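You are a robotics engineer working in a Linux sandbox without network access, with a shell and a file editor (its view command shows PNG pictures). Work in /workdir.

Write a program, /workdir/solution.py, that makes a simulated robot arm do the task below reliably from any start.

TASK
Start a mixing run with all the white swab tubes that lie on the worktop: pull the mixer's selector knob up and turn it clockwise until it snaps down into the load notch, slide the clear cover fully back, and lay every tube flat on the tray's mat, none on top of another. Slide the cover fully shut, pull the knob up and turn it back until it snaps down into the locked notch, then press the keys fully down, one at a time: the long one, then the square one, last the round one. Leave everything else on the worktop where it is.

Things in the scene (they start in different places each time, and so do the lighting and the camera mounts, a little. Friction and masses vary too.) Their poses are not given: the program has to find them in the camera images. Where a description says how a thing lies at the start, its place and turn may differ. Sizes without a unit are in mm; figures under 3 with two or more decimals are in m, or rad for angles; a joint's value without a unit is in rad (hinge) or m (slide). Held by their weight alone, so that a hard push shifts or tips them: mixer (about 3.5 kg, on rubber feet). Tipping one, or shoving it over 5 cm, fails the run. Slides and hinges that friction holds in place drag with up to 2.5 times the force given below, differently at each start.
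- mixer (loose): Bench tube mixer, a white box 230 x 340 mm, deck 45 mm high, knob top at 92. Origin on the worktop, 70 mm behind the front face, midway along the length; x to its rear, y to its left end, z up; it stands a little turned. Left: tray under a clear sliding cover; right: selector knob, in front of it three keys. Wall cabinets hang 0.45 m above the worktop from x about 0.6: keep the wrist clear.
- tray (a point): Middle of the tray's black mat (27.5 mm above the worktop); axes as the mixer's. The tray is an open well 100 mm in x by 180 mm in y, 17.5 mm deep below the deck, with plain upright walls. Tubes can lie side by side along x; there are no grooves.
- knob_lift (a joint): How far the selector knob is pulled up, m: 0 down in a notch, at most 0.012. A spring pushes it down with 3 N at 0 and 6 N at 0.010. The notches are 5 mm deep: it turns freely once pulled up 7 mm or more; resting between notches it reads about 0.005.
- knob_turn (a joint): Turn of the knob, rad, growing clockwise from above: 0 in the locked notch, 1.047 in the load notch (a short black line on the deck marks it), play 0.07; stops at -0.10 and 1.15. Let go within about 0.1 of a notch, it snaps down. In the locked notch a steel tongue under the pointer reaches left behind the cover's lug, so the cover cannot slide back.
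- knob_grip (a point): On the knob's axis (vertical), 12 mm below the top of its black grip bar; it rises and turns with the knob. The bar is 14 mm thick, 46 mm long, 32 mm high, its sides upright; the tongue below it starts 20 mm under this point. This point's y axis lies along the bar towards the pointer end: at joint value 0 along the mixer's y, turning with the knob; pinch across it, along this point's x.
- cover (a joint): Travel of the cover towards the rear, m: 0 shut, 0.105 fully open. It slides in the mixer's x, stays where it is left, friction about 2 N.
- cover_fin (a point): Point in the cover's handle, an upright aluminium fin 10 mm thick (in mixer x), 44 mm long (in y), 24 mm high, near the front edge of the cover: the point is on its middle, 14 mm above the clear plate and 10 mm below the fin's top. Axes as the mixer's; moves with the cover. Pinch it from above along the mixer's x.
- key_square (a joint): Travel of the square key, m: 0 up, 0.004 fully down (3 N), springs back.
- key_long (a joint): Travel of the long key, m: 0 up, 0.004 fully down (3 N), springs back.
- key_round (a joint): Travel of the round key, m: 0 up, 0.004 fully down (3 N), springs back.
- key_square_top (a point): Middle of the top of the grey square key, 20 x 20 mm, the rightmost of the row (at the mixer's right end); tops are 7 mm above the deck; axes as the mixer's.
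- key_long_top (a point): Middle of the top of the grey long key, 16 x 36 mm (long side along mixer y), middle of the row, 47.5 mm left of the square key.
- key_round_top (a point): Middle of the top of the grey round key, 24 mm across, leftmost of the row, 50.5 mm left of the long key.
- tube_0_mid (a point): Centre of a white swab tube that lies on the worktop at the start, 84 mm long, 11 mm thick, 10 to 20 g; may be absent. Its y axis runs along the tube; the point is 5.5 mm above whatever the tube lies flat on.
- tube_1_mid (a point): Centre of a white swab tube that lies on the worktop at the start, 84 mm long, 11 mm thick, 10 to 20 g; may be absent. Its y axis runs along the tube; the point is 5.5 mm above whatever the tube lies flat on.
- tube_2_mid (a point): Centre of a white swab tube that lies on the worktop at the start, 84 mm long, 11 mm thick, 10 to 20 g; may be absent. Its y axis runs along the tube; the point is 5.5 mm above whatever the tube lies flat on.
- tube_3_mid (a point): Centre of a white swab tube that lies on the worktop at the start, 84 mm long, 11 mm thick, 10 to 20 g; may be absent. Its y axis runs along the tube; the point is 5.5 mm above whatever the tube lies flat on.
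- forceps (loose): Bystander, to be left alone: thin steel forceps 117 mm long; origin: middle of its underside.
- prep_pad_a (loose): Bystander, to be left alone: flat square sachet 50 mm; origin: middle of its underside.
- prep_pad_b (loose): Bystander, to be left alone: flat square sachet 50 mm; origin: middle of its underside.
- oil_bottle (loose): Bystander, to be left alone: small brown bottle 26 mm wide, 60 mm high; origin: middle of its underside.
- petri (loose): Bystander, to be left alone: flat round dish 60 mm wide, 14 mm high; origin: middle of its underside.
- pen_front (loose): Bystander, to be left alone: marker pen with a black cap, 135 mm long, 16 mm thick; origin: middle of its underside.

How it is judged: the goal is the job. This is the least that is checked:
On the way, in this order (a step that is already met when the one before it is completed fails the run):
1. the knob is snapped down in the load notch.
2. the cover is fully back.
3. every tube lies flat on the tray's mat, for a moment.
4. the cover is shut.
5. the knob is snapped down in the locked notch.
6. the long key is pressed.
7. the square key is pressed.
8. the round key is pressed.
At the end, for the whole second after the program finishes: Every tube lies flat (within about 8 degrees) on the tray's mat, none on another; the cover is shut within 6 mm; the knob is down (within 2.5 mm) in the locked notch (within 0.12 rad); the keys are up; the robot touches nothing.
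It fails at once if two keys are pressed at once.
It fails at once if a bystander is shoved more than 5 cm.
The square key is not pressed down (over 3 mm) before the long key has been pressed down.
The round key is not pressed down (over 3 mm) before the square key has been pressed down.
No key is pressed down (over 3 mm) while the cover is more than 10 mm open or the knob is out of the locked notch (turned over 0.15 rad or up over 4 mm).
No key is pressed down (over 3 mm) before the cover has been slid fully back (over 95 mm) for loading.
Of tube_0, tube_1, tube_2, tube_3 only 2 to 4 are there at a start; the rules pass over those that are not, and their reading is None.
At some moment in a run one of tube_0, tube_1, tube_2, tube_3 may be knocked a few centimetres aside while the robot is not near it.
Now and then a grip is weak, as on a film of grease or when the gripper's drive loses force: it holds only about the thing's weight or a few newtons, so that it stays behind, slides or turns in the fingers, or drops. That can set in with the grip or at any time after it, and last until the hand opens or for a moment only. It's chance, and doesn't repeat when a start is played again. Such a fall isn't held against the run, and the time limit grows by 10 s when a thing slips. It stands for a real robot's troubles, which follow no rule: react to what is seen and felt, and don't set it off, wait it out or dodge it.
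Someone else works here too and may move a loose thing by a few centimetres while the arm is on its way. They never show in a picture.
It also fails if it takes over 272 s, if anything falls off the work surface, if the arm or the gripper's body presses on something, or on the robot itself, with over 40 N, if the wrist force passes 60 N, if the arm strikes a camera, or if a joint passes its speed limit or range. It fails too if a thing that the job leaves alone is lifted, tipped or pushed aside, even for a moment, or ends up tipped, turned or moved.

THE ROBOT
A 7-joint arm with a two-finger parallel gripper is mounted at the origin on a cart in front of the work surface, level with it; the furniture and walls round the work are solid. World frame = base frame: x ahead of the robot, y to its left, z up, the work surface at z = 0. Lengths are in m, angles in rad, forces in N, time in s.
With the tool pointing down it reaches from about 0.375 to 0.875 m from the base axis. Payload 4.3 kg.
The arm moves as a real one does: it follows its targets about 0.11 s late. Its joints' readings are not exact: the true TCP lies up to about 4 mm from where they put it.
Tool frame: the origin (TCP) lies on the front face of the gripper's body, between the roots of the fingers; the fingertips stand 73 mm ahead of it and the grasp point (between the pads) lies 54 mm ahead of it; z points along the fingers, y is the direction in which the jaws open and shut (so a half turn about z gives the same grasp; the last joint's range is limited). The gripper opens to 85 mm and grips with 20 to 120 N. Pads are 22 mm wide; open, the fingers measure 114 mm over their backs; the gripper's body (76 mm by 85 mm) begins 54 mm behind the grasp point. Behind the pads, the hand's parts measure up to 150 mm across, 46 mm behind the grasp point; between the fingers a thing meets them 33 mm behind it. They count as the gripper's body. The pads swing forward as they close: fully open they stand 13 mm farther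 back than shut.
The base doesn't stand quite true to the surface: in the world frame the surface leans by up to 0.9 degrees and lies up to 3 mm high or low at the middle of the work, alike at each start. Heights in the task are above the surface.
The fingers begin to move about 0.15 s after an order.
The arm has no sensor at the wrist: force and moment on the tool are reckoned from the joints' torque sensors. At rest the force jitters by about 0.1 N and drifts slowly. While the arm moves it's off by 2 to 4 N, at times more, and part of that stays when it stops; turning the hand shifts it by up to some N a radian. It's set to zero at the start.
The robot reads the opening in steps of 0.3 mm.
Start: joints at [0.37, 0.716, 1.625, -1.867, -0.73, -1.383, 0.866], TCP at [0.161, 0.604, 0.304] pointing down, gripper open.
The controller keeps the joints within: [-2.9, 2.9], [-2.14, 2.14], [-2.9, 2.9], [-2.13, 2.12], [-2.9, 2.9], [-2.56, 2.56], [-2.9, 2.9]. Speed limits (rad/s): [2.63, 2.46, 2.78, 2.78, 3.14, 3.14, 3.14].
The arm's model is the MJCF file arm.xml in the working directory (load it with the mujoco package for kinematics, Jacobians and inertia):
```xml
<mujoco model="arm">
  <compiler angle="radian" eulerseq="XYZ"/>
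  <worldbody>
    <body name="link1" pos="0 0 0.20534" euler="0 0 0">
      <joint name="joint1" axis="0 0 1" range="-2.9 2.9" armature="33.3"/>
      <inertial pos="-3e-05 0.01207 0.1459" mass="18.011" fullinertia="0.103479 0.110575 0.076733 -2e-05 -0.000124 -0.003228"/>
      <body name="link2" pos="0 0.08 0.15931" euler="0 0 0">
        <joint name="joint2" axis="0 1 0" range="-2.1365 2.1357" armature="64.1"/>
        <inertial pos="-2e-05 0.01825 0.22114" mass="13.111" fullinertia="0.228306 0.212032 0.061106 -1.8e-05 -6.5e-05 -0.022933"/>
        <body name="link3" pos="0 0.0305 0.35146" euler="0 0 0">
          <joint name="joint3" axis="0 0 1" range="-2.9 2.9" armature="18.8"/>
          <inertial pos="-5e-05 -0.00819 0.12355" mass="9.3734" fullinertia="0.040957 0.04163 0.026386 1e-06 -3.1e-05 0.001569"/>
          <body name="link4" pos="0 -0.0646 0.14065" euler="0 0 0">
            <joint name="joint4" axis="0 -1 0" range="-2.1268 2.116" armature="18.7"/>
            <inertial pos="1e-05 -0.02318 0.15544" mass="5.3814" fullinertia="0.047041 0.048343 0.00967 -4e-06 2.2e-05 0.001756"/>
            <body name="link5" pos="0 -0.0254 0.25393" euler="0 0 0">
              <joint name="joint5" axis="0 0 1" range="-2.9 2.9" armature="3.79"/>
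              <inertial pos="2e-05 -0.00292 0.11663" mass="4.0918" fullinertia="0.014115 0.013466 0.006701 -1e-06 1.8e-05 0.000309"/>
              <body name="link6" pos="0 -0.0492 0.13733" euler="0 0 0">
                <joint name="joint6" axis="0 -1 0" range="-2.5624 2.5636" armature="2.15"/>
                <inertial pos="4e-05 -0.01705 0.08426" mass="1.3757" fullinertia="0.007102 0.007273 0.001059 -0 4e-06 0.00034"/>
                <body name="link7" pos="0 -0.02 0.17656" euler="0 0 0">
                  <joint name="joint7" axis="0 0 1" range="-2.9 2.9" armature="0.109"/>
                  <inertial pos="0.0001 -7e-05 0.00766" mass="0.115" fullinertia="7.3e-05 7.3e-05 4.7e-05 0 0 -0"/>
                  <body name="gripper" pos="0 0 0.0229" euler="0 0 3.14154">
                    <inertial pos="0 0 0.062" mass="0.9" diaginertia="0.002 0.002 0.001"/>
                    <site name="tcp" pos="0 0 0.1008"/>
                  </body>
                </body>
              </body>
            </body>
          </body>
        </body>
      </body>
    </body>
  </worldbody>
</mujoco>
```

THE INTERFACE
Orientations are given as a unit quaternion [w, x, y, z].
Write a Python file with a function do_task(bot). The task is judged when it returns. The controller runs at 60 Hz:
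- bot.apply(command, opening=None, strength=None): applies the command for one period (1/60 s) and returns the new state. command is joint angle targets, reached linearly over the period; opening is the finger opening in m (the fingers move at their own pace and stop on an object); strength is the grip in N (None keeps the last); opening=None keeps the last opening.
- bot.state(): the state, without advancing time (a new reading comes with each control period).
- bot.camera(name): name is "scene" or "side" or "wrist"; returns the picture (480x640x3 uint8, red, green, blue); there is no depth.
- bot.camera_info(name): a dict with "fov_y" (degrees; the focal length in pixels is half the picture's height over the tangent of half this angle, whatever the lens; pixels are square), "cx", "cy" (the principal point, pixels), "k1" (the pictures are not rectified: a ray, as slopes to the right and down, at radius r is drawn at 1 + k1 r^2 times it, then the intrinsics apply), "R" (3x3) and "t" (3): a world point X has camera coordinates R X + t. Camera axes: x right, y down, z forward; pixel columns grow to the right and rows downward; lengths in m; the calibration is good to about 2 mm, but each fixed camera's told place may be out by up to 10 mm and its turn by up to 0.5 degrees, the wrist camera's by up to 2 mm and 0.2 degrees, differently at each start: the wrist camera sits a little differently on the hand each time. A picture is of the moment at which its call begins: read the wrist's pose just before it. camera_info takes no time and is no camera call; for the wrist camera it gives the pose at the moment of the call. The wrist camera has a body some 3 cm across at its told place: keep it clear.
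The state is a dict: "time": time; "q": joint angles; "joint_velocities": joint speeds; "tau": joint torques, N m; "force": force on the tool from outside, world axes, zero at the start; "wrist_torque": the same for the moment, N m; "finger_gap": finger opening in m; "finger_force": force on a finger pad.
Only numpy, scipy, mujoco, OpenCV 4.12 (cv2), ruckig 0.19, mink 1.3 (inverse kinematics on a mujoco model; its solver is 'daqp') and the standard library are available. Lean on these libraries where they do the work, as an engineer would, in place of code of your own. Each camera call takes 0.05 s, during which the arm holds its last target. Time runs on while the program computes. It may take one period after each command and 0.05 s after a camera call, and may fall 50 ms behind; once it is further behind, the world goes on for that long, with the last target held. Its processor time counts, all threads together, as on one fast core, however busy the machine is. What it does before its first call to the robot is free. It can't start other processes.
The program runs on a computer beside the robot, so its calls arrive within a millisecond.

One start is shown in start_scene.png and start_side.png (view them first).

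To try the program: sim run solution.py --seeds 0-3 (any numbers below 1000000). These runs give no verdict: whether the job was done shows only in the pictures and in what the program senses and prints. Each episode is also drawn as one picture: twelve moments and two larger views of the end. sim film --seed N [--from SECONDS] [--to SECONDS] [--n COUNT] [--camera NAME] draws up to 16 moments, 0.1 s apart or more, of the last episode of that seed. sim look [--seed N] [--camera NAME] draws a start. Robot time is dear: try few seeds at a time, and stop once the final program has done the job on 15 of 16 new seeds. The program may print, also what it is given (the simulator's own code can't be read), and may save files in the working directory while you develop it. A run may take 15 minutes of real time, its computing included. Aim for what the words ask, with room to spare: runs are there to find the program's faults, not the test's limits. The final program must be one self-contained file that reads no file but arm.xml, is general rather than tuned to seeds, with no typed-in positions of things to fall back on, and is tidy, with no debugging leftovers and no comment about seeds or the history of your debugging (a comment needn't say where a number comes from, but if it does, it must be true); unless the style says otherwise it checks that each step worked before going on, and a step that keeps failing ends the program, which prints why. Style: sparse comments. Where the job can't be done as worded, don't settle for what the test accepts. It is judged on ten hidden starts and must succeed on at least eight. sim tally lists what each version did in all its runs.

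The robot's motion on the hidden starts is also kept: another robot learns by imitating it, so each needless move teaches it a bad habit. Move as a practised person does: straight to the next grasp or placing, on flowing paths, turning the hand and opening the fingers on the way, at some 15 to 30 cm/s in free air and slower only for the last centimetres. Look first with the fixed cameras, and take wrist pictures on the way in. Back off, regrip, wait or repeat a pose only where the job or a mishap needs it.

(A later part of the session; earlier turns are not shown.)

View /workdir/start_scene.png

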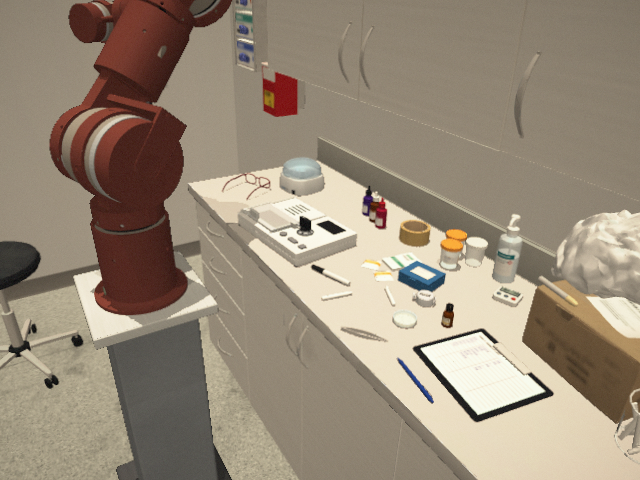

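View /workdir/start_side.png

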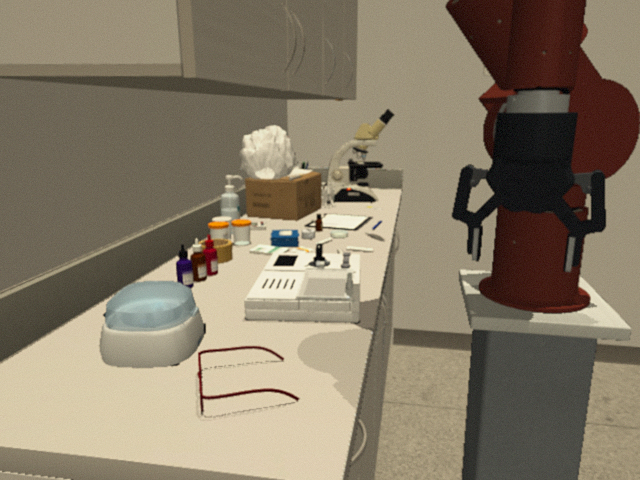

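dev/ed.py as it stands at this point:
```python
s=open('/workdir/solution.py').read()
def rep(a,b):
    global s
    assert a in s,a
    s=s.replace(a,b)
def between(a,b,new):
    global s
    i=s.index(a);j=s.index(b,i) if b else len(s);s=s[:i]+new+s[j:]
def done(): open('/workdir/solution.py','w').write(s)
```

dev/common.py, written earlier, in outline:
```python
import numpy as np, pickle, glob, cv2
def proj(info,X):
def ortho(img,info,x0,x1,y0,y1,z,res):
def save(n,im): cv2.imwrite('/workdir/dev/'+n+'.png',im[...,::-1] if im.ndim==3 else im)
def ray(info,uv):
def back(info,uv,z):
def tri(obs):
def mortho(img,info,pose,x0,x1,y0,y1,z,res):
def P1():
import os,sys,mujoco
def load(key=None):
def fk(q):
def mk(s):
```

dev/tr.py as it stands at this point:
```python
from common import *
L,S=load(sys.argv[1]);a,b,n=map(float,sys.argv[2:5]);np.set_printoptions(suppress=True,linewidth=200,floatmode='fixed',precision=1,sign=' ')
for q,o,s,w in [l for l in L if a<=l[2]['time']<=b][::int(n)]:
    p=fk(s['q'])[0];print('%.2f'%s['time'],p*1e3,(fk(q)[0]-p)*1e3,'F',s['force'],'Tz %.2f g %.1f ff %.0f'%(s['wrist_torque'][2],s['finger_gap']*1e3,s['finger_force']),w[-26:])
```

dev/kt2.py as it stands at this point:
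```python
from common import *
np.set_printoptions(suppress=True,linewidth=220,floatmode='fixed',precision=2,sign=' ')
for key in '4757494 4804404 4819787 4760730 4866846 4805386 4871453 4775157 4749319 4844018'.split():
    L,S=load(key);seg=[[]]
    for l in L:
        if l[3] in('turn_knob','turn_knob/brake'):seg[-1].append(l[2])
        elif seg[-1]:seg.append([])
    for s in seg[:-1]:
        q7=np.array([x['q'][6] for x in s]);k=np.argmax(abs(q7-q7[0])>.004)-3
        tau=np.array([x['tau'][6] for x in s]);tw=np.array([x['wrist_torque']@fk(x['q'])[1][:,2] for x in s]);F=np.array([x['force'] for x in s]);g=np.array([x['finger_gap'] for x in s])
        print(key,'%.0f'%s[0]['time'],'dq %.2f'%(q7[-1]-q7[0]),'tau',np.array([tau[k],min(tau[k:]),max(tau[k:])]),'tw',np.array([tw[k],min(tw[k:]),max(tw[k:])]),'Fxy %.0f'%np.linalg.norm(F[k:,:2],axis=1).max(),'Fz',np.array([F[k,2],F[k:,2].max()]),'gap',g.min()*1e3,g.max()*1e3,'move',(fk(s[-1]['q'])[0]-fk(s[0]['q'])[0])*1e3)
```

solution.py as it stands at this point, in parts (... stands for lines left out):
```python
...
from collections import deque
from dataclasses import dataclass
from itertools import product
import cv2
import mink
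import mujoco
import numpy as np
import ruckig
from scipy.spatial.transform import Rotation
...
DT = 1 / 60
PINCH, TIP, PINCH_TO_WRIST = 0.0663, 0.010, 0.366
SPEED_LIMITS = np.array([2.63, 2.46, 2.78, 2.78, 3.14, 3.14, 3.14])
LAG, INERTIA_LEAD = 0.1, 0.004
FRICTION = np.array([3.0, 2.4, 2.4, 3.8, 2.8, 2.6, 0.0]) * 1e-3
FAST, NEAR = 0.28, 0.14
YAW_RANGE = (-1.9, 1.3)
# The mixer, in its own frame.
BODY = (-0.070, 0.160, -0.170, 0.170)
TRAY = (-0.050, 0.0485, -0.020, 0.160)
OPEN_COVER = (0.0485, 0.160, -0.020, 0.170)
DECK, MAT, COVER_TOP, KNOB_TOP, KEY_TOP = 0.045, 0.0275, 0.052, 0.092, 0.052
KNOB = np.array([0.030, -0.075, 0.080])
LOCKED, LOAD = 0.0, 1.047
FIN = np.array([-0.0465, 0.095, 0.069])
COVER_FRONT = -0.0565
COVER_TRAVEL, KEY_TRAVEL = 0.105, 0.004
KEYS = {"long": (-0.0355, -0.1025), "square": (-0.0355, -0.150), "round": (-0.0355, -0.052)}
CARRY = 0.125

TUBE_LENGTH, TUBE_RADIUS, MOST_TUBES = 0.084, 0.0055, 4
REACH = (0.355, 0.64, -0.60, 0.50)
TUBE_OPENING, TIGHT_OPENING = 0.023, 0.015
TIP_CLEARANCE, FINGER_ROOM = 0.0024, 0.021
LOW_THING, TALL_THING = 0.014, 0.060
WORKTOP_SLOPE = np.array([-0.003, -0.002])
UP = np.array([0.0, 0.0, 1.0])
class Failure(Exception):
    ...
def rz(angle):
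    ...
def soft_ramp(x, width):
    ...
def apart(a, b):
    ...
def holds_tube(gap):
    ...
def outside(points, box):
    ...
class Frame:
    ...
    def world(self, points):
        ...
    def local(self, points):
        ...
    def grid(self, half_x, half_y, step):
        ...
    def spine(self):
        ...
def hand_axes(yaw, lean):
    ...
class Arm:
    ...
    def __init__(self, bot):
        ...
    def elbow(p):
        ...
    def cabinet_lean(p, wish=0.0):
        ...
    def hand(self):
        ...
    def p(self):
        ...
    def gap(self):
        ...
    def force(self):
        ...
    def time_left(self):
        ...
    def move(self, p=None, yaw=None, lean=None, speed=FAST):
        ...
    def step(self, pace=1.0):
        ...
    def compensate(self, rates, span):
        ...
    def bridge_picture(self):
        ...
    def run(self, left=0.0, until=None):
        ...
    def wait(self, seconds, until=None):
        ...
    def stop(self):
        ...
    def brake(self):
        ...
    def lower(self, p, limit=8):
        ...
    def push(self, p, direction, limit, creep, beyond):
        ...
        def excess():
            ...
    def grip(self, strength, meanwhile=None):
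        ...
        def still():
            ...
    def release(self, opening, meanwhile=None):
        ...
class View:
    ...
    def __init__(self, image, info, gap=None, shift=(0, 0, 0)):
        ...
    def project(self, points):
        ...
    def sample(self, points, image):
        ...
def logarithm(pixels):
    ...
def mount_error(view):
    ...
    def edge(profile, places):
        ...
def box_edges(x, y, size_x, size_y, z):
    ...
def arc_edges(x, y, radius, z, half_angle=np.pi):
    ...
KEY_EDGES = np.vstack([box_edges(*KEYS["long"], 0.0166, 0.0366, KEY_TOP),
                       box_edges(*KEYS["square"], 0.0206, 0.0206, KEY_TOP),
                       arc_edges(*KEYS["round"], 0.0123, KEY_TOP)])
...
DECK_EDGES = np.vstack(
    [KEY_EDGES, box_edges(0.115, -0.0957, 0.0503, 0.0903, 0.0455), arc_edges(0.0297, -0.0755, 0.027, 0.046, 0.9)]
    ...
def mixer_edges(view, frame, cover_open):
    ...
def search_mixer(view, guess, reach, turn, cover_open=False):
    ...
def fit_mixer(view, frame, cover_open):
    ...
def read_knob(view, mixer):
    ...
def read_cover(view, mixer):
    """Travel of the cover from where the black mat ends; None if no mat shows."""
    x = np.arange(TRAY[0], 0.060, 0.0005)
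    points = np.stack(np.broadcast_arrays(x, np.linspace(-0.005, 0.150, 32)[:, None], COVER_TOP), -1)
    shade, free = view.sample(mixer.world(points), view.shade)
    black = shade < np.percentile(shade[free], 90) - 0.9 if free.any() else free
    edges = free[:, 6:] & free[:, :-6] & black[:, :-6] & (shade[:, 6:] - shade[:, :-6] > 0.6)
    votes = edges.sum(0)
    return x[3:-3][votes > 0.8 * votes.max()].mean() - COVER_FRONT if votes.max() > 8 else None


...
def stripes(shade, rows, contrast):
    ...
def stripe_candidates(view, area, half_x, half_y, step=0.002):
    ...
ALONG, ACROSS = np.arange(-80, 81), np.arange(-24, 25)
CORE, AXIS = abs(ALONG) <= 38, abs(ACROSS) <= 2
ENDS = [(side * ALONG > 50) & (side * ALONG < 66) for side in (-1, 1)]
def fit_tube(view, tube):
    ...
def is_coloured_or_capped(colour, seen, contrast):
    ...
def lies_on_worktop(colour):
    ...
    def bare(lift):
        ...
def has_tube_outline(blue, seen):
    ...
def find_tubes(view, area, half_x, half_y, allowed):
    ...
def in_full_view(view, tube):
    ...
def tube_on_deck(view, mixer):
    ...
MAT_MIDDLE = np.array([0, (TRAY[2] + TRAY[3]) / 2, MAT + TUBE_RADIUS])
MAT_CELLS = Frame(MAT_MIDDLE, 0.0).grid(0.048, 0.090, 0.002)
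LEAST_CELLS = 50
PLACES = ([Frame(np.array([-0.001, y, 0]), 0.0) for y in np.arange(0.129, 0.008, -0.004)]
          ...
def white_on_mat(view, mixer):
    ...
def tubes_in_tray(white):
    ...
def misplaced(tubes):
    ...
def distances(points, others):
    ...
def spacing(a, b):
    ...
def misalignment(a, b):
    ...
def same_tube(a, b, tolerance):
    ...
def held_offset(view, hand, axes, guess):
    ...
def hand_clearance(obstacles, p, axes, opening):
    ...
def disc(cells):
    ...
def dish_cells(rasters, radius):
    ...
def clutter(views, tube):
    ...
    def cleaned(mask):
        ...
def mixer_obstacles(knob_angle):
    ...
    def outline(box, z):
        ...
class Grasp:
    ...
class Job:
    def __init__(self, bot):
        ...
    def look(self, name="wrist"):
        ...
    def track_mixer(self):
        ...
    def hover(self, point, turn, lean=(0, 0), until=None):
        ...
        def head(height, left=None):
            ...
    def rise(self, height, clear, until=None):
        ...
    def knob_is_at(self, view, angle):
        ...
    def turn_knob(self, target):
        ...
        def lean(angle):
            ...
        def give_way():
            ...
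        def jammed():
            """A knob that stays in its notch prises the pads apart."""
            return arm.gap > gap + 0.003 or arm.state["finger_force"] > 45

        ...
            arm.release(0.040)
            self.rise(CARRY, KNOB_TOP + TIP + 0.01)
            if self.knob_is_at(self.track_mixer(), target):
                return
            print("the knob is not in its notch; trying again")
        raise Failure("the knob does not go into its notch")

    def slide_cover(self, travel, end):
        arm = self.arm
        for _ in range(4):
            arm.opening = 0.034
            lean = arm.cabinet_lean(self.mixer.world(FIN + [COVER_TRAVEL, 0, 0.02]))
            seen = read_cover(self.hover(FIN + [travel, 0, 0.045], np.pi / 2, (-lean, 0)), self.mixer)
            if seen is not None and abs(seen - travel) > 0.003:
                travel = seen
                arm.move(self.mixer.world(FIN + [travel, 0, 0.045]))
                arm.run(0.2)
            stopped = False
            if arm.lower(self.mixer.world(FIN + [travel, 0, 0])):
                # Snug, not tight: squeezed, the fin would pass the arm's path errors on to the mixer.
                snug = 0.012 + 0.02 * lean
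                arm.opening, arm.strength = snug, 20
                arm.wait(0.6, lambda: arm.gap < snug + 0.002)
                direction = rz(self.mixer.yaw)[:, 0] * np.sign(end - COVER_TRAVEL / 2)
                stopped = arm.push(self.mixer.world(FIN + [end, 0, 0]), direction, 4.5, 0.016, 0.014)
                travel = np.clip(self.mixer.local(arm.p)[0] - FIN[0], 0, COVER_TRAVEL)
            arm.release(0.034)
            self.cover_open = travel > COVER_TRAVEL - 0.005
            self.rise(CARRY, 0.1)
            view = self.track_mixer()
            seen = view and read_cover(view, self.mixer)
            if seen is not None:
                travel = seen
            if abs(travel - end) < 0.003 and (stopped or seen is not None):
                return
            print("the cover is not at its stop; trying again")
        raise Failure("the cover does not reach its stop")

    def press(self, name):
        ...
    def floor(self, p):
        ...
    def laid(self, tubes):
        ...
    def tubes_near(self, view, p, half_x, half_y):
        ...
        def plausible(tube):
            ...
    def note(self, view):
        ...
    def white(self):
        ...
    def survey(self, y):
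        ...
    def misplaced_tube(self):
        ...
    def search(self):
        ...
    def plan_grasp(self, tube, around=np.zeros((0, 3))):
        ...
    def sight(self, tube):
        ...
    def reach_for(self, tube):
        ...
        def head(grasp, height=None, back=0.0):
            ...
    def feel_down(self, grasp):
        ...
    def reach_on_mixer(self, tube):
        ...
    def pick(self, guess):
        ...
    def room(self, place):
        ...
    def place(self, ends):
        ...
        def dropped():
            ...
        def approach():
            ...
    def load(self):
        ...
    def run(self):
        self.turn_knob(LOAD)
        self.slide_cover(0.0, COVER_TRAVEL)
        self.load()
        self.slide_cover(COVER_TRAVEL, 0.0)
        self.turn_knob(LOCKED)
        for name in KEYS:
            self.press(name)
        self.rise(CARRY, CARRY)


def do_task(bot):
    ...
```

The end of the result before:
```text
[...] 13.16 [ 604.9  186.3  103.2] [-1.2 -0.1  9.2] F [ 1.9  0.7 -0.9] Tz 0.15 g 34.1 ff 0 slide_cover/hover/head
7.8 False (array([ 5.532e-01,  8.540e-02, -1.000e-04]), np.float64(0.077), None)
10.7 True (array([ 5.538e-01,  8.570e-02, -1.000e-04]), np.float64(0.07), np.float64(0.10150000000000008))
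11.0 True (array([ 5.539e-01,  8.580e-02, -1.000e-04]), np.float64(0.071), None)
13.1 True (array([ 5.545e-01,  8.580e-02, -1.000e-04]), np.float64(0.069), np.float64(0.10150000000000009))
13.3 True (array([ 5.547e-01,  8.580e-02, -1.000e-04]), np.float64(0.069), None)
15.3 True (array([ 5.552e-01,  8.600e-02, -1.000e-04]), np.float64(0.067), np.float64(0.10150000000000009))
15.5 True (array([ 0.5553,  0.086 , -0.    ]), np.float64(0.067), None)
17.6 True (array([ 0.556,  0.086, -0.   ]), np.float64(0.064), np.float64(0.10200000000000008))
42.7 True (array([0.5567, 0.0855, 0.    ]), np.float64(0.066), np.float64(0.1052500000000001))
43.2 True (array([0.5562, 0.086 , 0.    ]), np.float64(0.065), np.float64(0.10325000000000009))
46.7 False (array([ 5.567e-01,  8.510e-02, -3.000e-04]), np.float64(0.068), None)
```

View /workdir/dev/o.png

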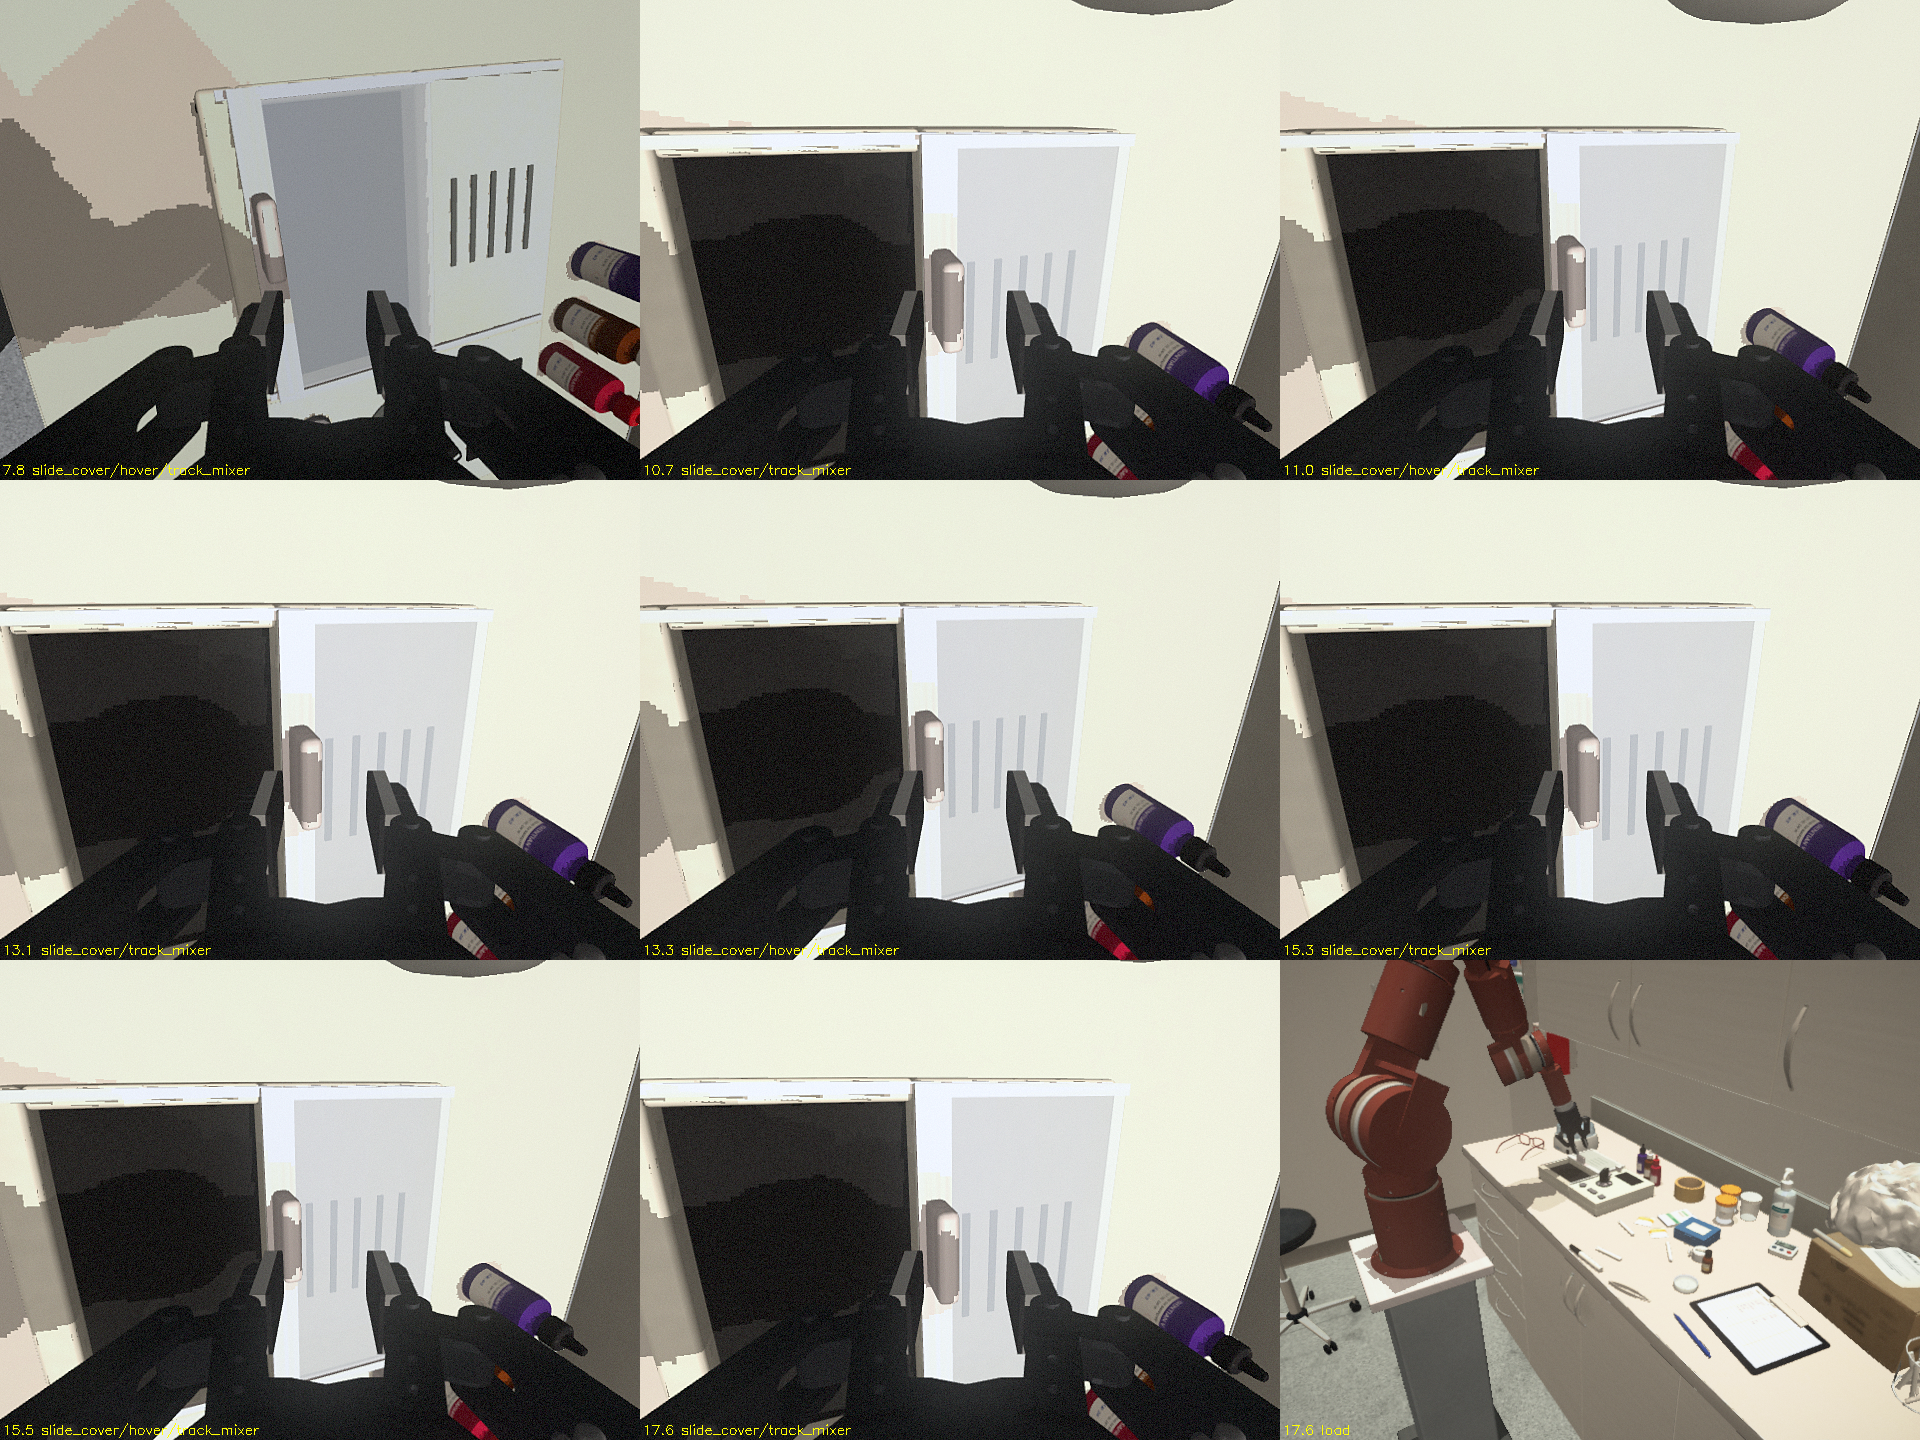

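```bash
cd /workdir/dev && cat > e11.py <<'EOF'
from ed import *
rep('''    points = np.stack(np.broadcast_arrays(x, np.linspace(-0.005, 0.150, 32)[:, None], COVER_TOP), -1)
''','''    edge_height = np.where(x > mixer.local(view.eye)[0], DECK, COVER_TOP)
    points = np.stack(np.broadcast_arrays(x, np.linspace(-0.005, 0.150, 32)[:, None], edge_height), -1)
''')
rep('''            if abs(travel - end) < 0.003 and (stopped or seen is not None):
''','''            if abs(travel - end) < 0.002 * (stopped + (seen is not None)) + 0.001:
''')
rep('arm.state["finger_force"] > 45','arm.state["finger_force"] > 55')
done()
EOF
python e11.py; python - <<'EOF'
from common import *
import solution as X
for key in '4757494 4804404 4819787 4760730 4866846 4805386 4871453 4775157 4749319 4844018'.split():
  L,S=load(key);r=[]
  for s in S:
    if s['cam']=='wrist' and 'slide_cover' in s['where']:
        v=mk(s);m=X.fit_mixer(v,X.Frame(*s['mixer']),s['open']);c=m and X.read_cover(v,m);r.append(('h' if 'hover' in s['where'] else '')+('-' if c is None else '%.1f'%(c*1e3)))
  st=[b for a,b in zip(L,L[1:]) if a[3].endswith('slide_cover/push') and not b[3].endswith('push')]
  print(key,*r,[round(X.Frame(*[s for s in S if s['s']['time']<b[2]['time']][-1]['mixer']).local(fk(b[2]['q'])[0])[0]*1e3+46.5,1) for b in st])
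EOF
```

```text
4757494 h- 105.0 h104.8 h105.3 - [np.float64(103.2), np.float64(-4.0)]
4804404 h- 102.6 h- 102.8 h- - h- - h105.3 h104.3 - [np.float64(104.7), np.float64(104.9), np.float64(104.8), np.float64(104.8), np.float64(-5.3)]
4819787 h- 105.3 h105.0 h105.3 - [np.float64(103.1), np.float64(-3.9)]
4760730 h- 105.3 h105.0 h105.3 - [np.float64(103.9), np.float64(-3.7)]
4866846 h- 105.3 h105.0 h105.3 - [np.float64(104.0), np.float64(-4.2)]
4805386 h- - h- h105.0 - [np.float64(103.2), np.float64(-3.9)]
4871453 h- 105.3 h104.8 h105.3 - [np.float64(103.7), np.float64(-4.3)]
4775157 h- 104.8 h104.8 h104.8 - [np.float64(103.5), np.float64(-3.6)]
4749319 h- 104.5 h104.5 h105.0 - [np.float64(103.6), np.float64(-4.0)]
4844018 h- 105.5 h105.3 h105.3 - [np.float64(103.5), np.float64(-3.8)]
```

```bash
cd /workdir/dev && cat > e12.py <<'EOF'
from ed import *
rep('''            if abs(travel - end) < 0.002 * (stopped + (seen is not None)) + 0.001:
''','''            signs = int(stopped) + (seen is not None)
            if signs and abs(travel - end) < (0.005 if signs == 2 else 0.003):
''')
done()
EOF
python e12.py; python - <<'EOF'
from common import *
import solution as X
T=[]
for key in '4757494 4819787 4775157 4844018'.split():
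  L,S=load(key)
  for s in [s for s in S if s['cam']=='wrist' and 'slide_cover' in s['where'] and 'hover' not in s['where']]:
        v=mk(s);m=X.fit_mixer(v,X.Frame(*s['mixer']),s['open'])
        g=X.Frame(m.world([X.FIN[0]+.105*s['open'],X.FIN[1],.079]),m.yaw).grid(.02,.035,.0002)
        im=v.sample(g,v.image)[0];cv2.rectangle(im,(75,65),(125,285),(255,0,0));T.append(im)
save('o',np.hstack(T))
EOF
python tr.py 4775157 8.5 9.4 3;python tr.py 4775157 31 32 3
```

View /workdir/dev/o.png

```text
8.51 [ 380.5  176.9  109.3] [ -1.3  -7.2 -11.7] F [-1.3 -0.1  1.6] Tz -0.07 g 34.1 ff 0 slide_cover/lower
8.56 [ 380.6  176.6  105.0] [ -1.6  -6.4 -12.1] F [-1.5  0.0  1.8] Tz -0.12 g 34.1 ff 0 slide_cover/lower
8.61 [ 380.5  176.0  100.0] [ -1.5  -5.5 -12.0] F [-1.6  0.0  2.3] Tz -0.15 g 34.1 ff 0 slide_cover/lower
8.66 [ 379.8  175.3   94.6] [ -0.9  -4.6 -11.2] F [-1.0 -0.0  2.0] Tz -0.09 g 34.1 ff 0 slide_cover/lower
8.71 [ 379.1  174.8   89.3] [-0.2 -3.9 -9.9] F [-0.4  0.8  1.5] Tz -0.08 g 34.1 ff 0 slide_cover/lower
8.76 [ 378.6  174.5   84.4] [ 0.4 -3.5 -8.5] F [-0.7  1.0  2.2] Tz -0.11 g 34.1 ff 0 slide_cover/lower
8.81 [ 378.6  174.3   79.8] [ 0.6 -3.1 -6.6] F [ 0.0  1.0  1.7] Tz -0.04 g 34.1 ff 0 slide_cover/lower
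8.86 [ 378.8  174.0   75.9] [ 0.5 -2.6 -4.4] F [ 0.2 -0.1  1.9] Tz 0.01 g 34.1 ff 0 slide_cover/lower
8.91 [ 379.0  173.6   72.9] [ 0.3 -2.1 -2.7] F [ 1.0  0.8  1.8] Tz 0.02 g 34.1 ff 0 slide_cover/lower
8.96 [ 379.2  173.1   70.8] [ 0.2 -1.6 -1.4] F [ 1.4  0.5  2.3] Tz 0.08 g 34.1 ff 0 slide_cover/wait
9.01 [ 379.2  172.6   69.6] [ 0.0 -1.2 -0.5] F [ 1.5 -0.5  1.6] Tz 0.12 g 34.1 ff 0 slide_cover/wait
9.06 [ 379.1  172.3   69.0] [ 0.0 -0.9  0.1] F [ 1.4  0.3  1.8] Tz 0.09 g 34.1 ff 0 slide_cover/wait
9.11 [ 378.9  172.0   68.9] [ 0.1 -0.7  0.2] F [ 1.4  0.2  2.0] Tz 0.09 g 32.5 ff 0 slide_cover/wait
9.16 [ 378.7  171.8   68.8] [ 0.2 -0.5  0.3] F [ 1.6 -0.0  1.7] Tz 0.13 g 25.8 ff 0 slide_cover/wait
9.21 [ 378.5  171.6   68.7] [ 0.4 -0.3  0.3] F [ 2.1  0.3  1.7] Tz 0.12 g 18.4 ff 0 slide_cover/wait
9.26 [ 378.4  171.5   68.7] [ 1.4  0.4  0.6] F [ 1.7  0.5  2.0] Tz 0.14 g 12.6 ff 0 slide_cover/push
9.31 [ 378.4  171.4   68.7] [ 2.2  1.5  0.5] F [ 0.4  1.6  1.8] Tz 0.11 g 12.2 ff 1 slide_cover/push
9.36 [ 378.5  171.3   68.7] [ 3.3  2.3  0.7] F [ 0.1  2.0  2.0] Tz 0.11 g 12.2 ff 1 slide_cover/push
31.01 [ 485.5  182.2   98.0] [ -0.9   0.3 -10.1] F [ 0.3  2.1  1.8] Tz -0.12 g 34.1 ff 0 slide_cover/lower
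31.06 [ 485.0  182.1   92.7] [-0.3  0.4 -9.3] F [ 0.4  1.4  1.4] Tz -0.05 g 34.1 ff 0 slide_cover/lower
31.11 [ 484.6  182.1   87.3] [ 0.2  0.4 -7.9] F [-0.3  0.4  1.9] Tz -0.05 g 34.1 ff 0 slide_cover/lower
31.16 [ 484.3  182.0   82.3] [ 0.5  0.4 -6.5] F [-0.5 -0.2  1.9] Tz -0.01 g 34.1 ff 0 slide_cover/lower
31.21 [ 484.2  181.9   77.8] [ 0.7  0.5 -4.6] F [ 0.8  0.4  2.3] Tz 0.02 g 34.1 ff 0 slide_cover/lower
31.26 [ 484.1  181.8   74.1] [ 0.8  0.6 -2.7] F [ 0.5  0.1  2.1] Tz 0.05 g 34.1 ff 0 slide_cover/lower
31.31 [ 484.0  181.7   71.3] [ 0.9  0.7 -1.3] F [ 0.1 -0.1  1.2] Tz 0.04 g 34.1 ff 0 slide_cover/lower
31.36 [ 484.1  181.7   69.6] [ 0.9  0.7 -0.3] F [ 0.1 -0.0  0.9] Tz -0.01 g 34.1 ff 0 slide_cover/wait
31.41 [ 484.3  181.8   68.7] [ 0.7  0.6  0.3] F [ 0.3  0.7  1.5] Tz -0.01 g 34.1 ff 0 slide_cover/wait
31.46 [ 484.6  182.0   68.6] [ 0.4  0.4  0.5] F [ 0.3  0.4  1.6] Tz 0.01 g 34.1 ff 0 slide_cover/wait
31.51 [ 484.8  182.1   68.5] [ 0.2  0.3  0.5] F [ 0.1  0.1  1.7] Tz 0.01 g 32.5 ff 0 slide_cover/wait
31.56 [ 484.8  182.1   68.5] [ 0.2  0.3  0.5] F [ 0.3  0.1  1.6] Tz -0.01 g 25.8 ff 0 slide_cover/wait
31.61 [ 484.8  182.1   68.5] [ 0.2  0.3  0.5] F [ 0.2 -0.2  1.7] Tz 0.01 g 18.4 ff 0 slide_cover/wait
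31.66 [ 484.5  182.1   68.5] [ 0.3  0.7  1.0] F [-14.8  -0.5   6.6] Tz -0.02 g 12.9 ff 7 slide_cover/push
31.71 [ 484.3  182.1   68.4] [-0.0  0.9  1.9] F [-3.9 -0.8  5.5] Tz 0.03 g 12.2 ff 2 slide_cover/push
31.76 [ 484.0  182.0   68.4] [-0.9  0.4  1.9] F [ 0.4  0.0  1.2] Tz 0.07 g 12.2 ff 0 slide_cover/push
31.81 [ 483.9  182.2   68.6] [-3.1 -0.3  0.8] F [ 1.1  0.1  1.7] Tz 0.07 g 12.2 ff 0 slide_cover/push
31.86 [ 483.0  182.7   68.8] [-5.2 -1.2 -0.0] F [ 1.5 -0.1  0.9] Tz 0.10 g 12.2 ff 0 slide_cover/push
31.91 [ 481.2  182.8   68.8] [-6.6 -1.5 -0.2] F [ 4.5 -2.3 -0.1] Tz 0.14 g 12.2 ff 1 slide_cover/push
31.96 [ 478.7  182.6   69.2] [-8.5 -1.7 -0.6] F [ 4.6  0.5 -0.2] Tz 0.17 g 12.2 ff 1 slide_cover/push
```

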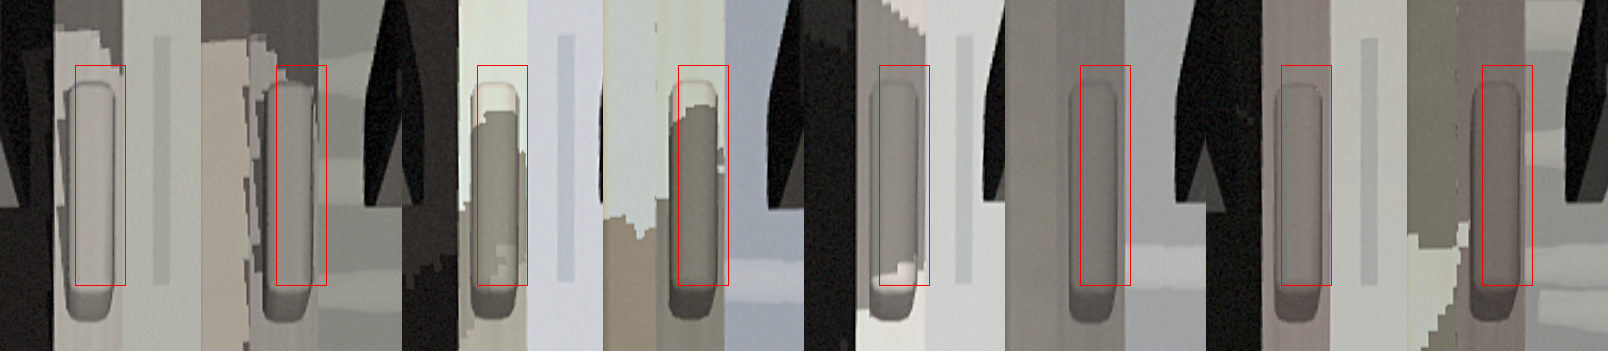

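```bash
cd /workdir/dev && sed -i 's/FIN = np.array(\[-0.0465, 0.095, 0.069\])/FIN = np.array([-0.0488, 0.096, 0.069])/' ../solution.py; python - <<'EOF'
from common import *
import solution as X
T=[]
for key in '4757494 4819787 4775157 4844018'.split():
  L,S=load(key)
  for s in [s for s in S if s['cam']=='wrist' and 'turn_knob' in s['where'] and 'hover' not in s['where']]:
        v=mk(s);m=X.fit_mixer(v,X.Frame(*s['mixer']),s['open']);a=X.read_knob(v,m)[0]
        g=X.Frame(m.world([*X.KNOB[:2],.092]),m.yaw-a).grid(.02,.035,.0002)
        im=v.sample(g,v.image)[0];cv2.rectangle(im,(65,60),(135,290),(255,0,0));cv2.putText(im,'%.2f'%a,(0,12),0,.5,(255,0,0));T.append(im)
save('o',np.hstack(T))
EOF
python tr.py 4804404 48.6 51.6 4
```

View /workdir/dev/o.png

```text
48.61 [ 591.5   11.1   79.4] [ 2.7  2.2  1.4] F [ 1.9  2.3  0.6] Tz 0.21 g 39.9 ff 0 turn_knob/grip
48.67 [ 592.0   12.3   78.4] [ 2.5  0.3  2.7] F [ 1.4  2.4  0.2] Tz 0.18 g 39.9 ff 0 turn_knob/grip/wait
48.74 [ 592.5   12.7   78.8] [ 2.0 -0.4  2.8] F [ 1.3  2.4 -0.1] Tz 0.17 g 39.9 ff 0 turn_knob/grip/wait
48.81 [ 593.1   13.1   79.7] [ 1.3 -0.9  1.8] F [ 1.2  2.7 -0.5] Tz 0.17 g 31.6 ff 0 turn_knob/grip/wait
48.88 [ 593.8   13.6   80.9] [ 0.4 -1.1  0.2] F [ 1.7  2.0 -0.7] Tz 0.13 g 21.6 ff 1 turn_knob/grip/wait
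48.94 [ 594.2   13.7   81.5] [-0.3 -0.8 -1.1] F [-3.8 -1.6 -4.5] Tz -0.23 g 18.0 ff 28 turn_knob/grip/wait
49.01 [ 594.1   13.7   81.5] [ 0.3 -0.9 -0.1] F [-2.7 -1.7 -4.8] Tz -0.21 g 18.0 ff 27 turn_knob
49.08 [ 594.1   13.6   81.5] [ 0.3 -0.8  1.1] F [-3.0  0.3 -5.2] Tz -0.11 g 18.0 ff 28 turn_knob
49.14 [ 594.3   13.5   81.9] [ 0.0 -0.8  2.4] F [-6.0  0.5 -5.2] Tz -0.19 g 18.0 ff 28 turn_knob
49.21 [ 594.5   13.7   82.8] [-0.2 -1.0  3.4] F [-7.0 -2.5 -5.7] Tz -0.39 g 18.0 ff 27 turn_knob
49.27 [ 594.3   13.6   84.4] [-0.1 -0.9  3.7] F [-4.3 -0.1 -6.2] Tz -0.20 g 18.0 ff 27 turn_knob
49.34 [ 594.3   13.8   86.6] [-0.1 -1.0  3.2] F [-3.5 -2.8 -7.3] Tz -0.26 g 18.0 ff 27 turn_knob
49.41 [ 594.4   13.8   88.8] [-0.2 -1.0  2.2] F [-4.9 -3.0 -6.7] Tz -0.33 g 18.0 ff 27 turn_knob
49.48 [ 594.6   13.7   90.6] [-0.4 -1.0  1.1] F [-6.8 -2.3 -7.0] Tz -0.35 g 18.0 ff 28 turn_knob
49.54 [ 594.6   13.7   91.8] [-0.5 -1.0 -0.1] F [-7.0 -2.9 -8.0] Tz -0.38 g 18.0 ff 28 turn_knob
49.61 [ 594.6   13.8   92.3] [-0.7 -1.1 -0.6] F [-6.7 -3.5 -8.0] Tz -0.39 g 18.0 ff 28 turn_knob
49.67 [ 594.5   13.6   92.2] [-0.6 -0.9 -0.6] F [-3.8  0.3 -8.0] Tz -0.12 g 18.0 ff 28 turn_knob
49.74 [ 593.9   13.2   91.9] [-0.1 -0.5 -0.2] F [ 4.5  7.5 -7.0] Tz 0.56 g 18.0 ff 29 turn_knob
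49.81 [ 593.7   13.5   91.5] [ 0.1 -0.8  0.1] F [ 7.0  2.7 -7.1] Tz 0.38 g 18.0 ff 27 turn_knob
49.88 [ 593.7   13.7   91.4] [-0.0 -1.1  0.2] F [ 6.3  0.7 -6.7] Tz 0.23 g 18.0 ff 27 turn_knob
49.94 [ 593.7   13.7   91.3] [-0.1 -1.1  0.2] F [ 6.8  2.7 -7.3] Tz 0.36 g 18.0 ff 27 turn_knob
50.01 [ 593.6   13.7   91.3] [-0.2 -1.2  0.1] F [ 7.0  3.9 -7.2] Tz 0.38 g 18.0 ff 26 turn_knob
50.08 [ 593.4   13.7   91.3] [-0.1 -1.2  0.1] F [ 5.6  3.4 -7.3] Tz 0.33 g 17.7 ff 27 turn_knob
50.14 [ 593.3   13.7   91.3] [-0.1 -1.3 -0.0] F [ 7.2  3.1 -7.5] Tz 0.36 g 17.7 ff 27 turn_knob
50.21 [ 593.3   13.8   91.4] [-0.2 -1.4 -0.2] F [ 6.1  3.3 -7.4] Tz 0.28 g 17.4 ff 27 turn_knob
50.27 [ 593.3   13.8   91.5] [-0.3 -1.4 -0.4] F [ 4.2  4.4 -8.0] Tz 0.25 g 17.4 ff 27 turn_knob
50.34 [ 593.3   13.8   91.5] [-0.5 -1.4 -0.5] F [ 2.6  4.1 -8.7] Tz 0.28 g 17.4 ff 27 turn_knob
50.41 [ 593.7   13.9   91.6] [-1.0 -1.6 -0.7] F [-4.3  2.5 -9.1] Tz 0.18 g 17.4 ff 29 turn_knob
50.48 [ 594.1   14.0   91.7] [-1.6 -1.6 -0.8] F [-10.6   2.7  -9.8] Tz 0.26 g 17.4 ff 32 turn_knob
50.54 [ 593.9   13.8   91.6] [-1.7 -1.4 -0.8] F [-7.5  4.6 -7.9] Tz 0.41 g 17.4 ff 32 turn_knob
50.61 [ 593.6   13.8   91.5] [-1.6 -1.3 -0.7] F [-5.4  4.0 -8.5] Tz 0.40 g 17.4 ff 32 turn_knob
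50.67 [ 592.8   13.9   91.3] [-0.8 -1.5 -0.5] F [ 3.0 -0.5 -8.5] Tz 0.04 g 17.4 ff 31 turn_knob
50.74 [ 592.4   13.9   91.3] [-0.4 -1.4 -0.4] F [ 4.6 -2.6 -8.5] Tz -0.18 g 17.4 ff 32 turn_knob
50.81 [ 592.5   13.6   91.9] [-0.4 -1.2 -1.0] F [ 1.6 -0.1 -8.9] Tz 0.11 g 17.4 ff 35 turn_knob
50.88 [ 592.9   13.9   93.1] [-0.9 -1.5 -2.2] F [-7.7 -5.2 -9.9] Tz -0.02 g 17.4 ff 40 turn_knob
50.94 [ 594.1   11.7   94.0] [-2.3  0.8 -3.2] F [ -5.6  13.3 -10.0] Tz 1.05 g 17.4 ff 39 turn_knob
51.01 [ 596.0   10.0   94.4] [-4.2  2.7 -4.3] F [-5.4  4.5 -9.7] Tz 0.53 g 17.4 ff 41 turn_knob
51.08 [ 596.0   10.2   93.9] [-4.2  2.4 -4.3] F [-2.7  0.5 -9.4] Tz 0.23 g 17.4 ff 41 turn_knob
51.14 [ 595.7   10.3   93.3] [-3.9  2.3 -4.2] F [ 1.7 -2.0 -9.2] Tz -0.01 g 17.4 ff 40 turn_knob
51.21 [ 595.5   10.5   92.8] [-3.7  2.1 -4.1] F [ 5.8 -4.4 -9.2] Tz -0.26 g 17.4 ff 38 turn_knob/release/wait
51.27 [ 595.2   10.7   92.2] [-3.4  2.0 -4.4] F [11.1 -7.0 -8.3] Tz -0.55 g 17.4 ff 36 turn_knob/release/wait
51.34 [ 594.8   10.8   91.3] [-3.0  1.8 -3.5] F [ 3.8  0.3 -1.1] Tz 0.07 g 23.5 ff 0 turn_knob/release/wait
51.41 [ 594.4   10.9   90.5] [-2.6  1.7 -1.8] F [ 4.0  0.1 -0.6] Tz 0.10 g 33.2 ff 0 turn_knob/rise
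51.48 [ 594.3   11.0   90.3] [-2.5  1.6  0.3] F [ 3.9  0.4 -0.5] Tz 0.10 g 39.9 ff 0 turn_knob/rise
51.54 [ 594.3   11.2   90.3] [-2.5  1.5  3.5] F [ 3.8  0.1 -0.9] Tz 0.08 g 39.9 ff 0 turn_knob/rise
```

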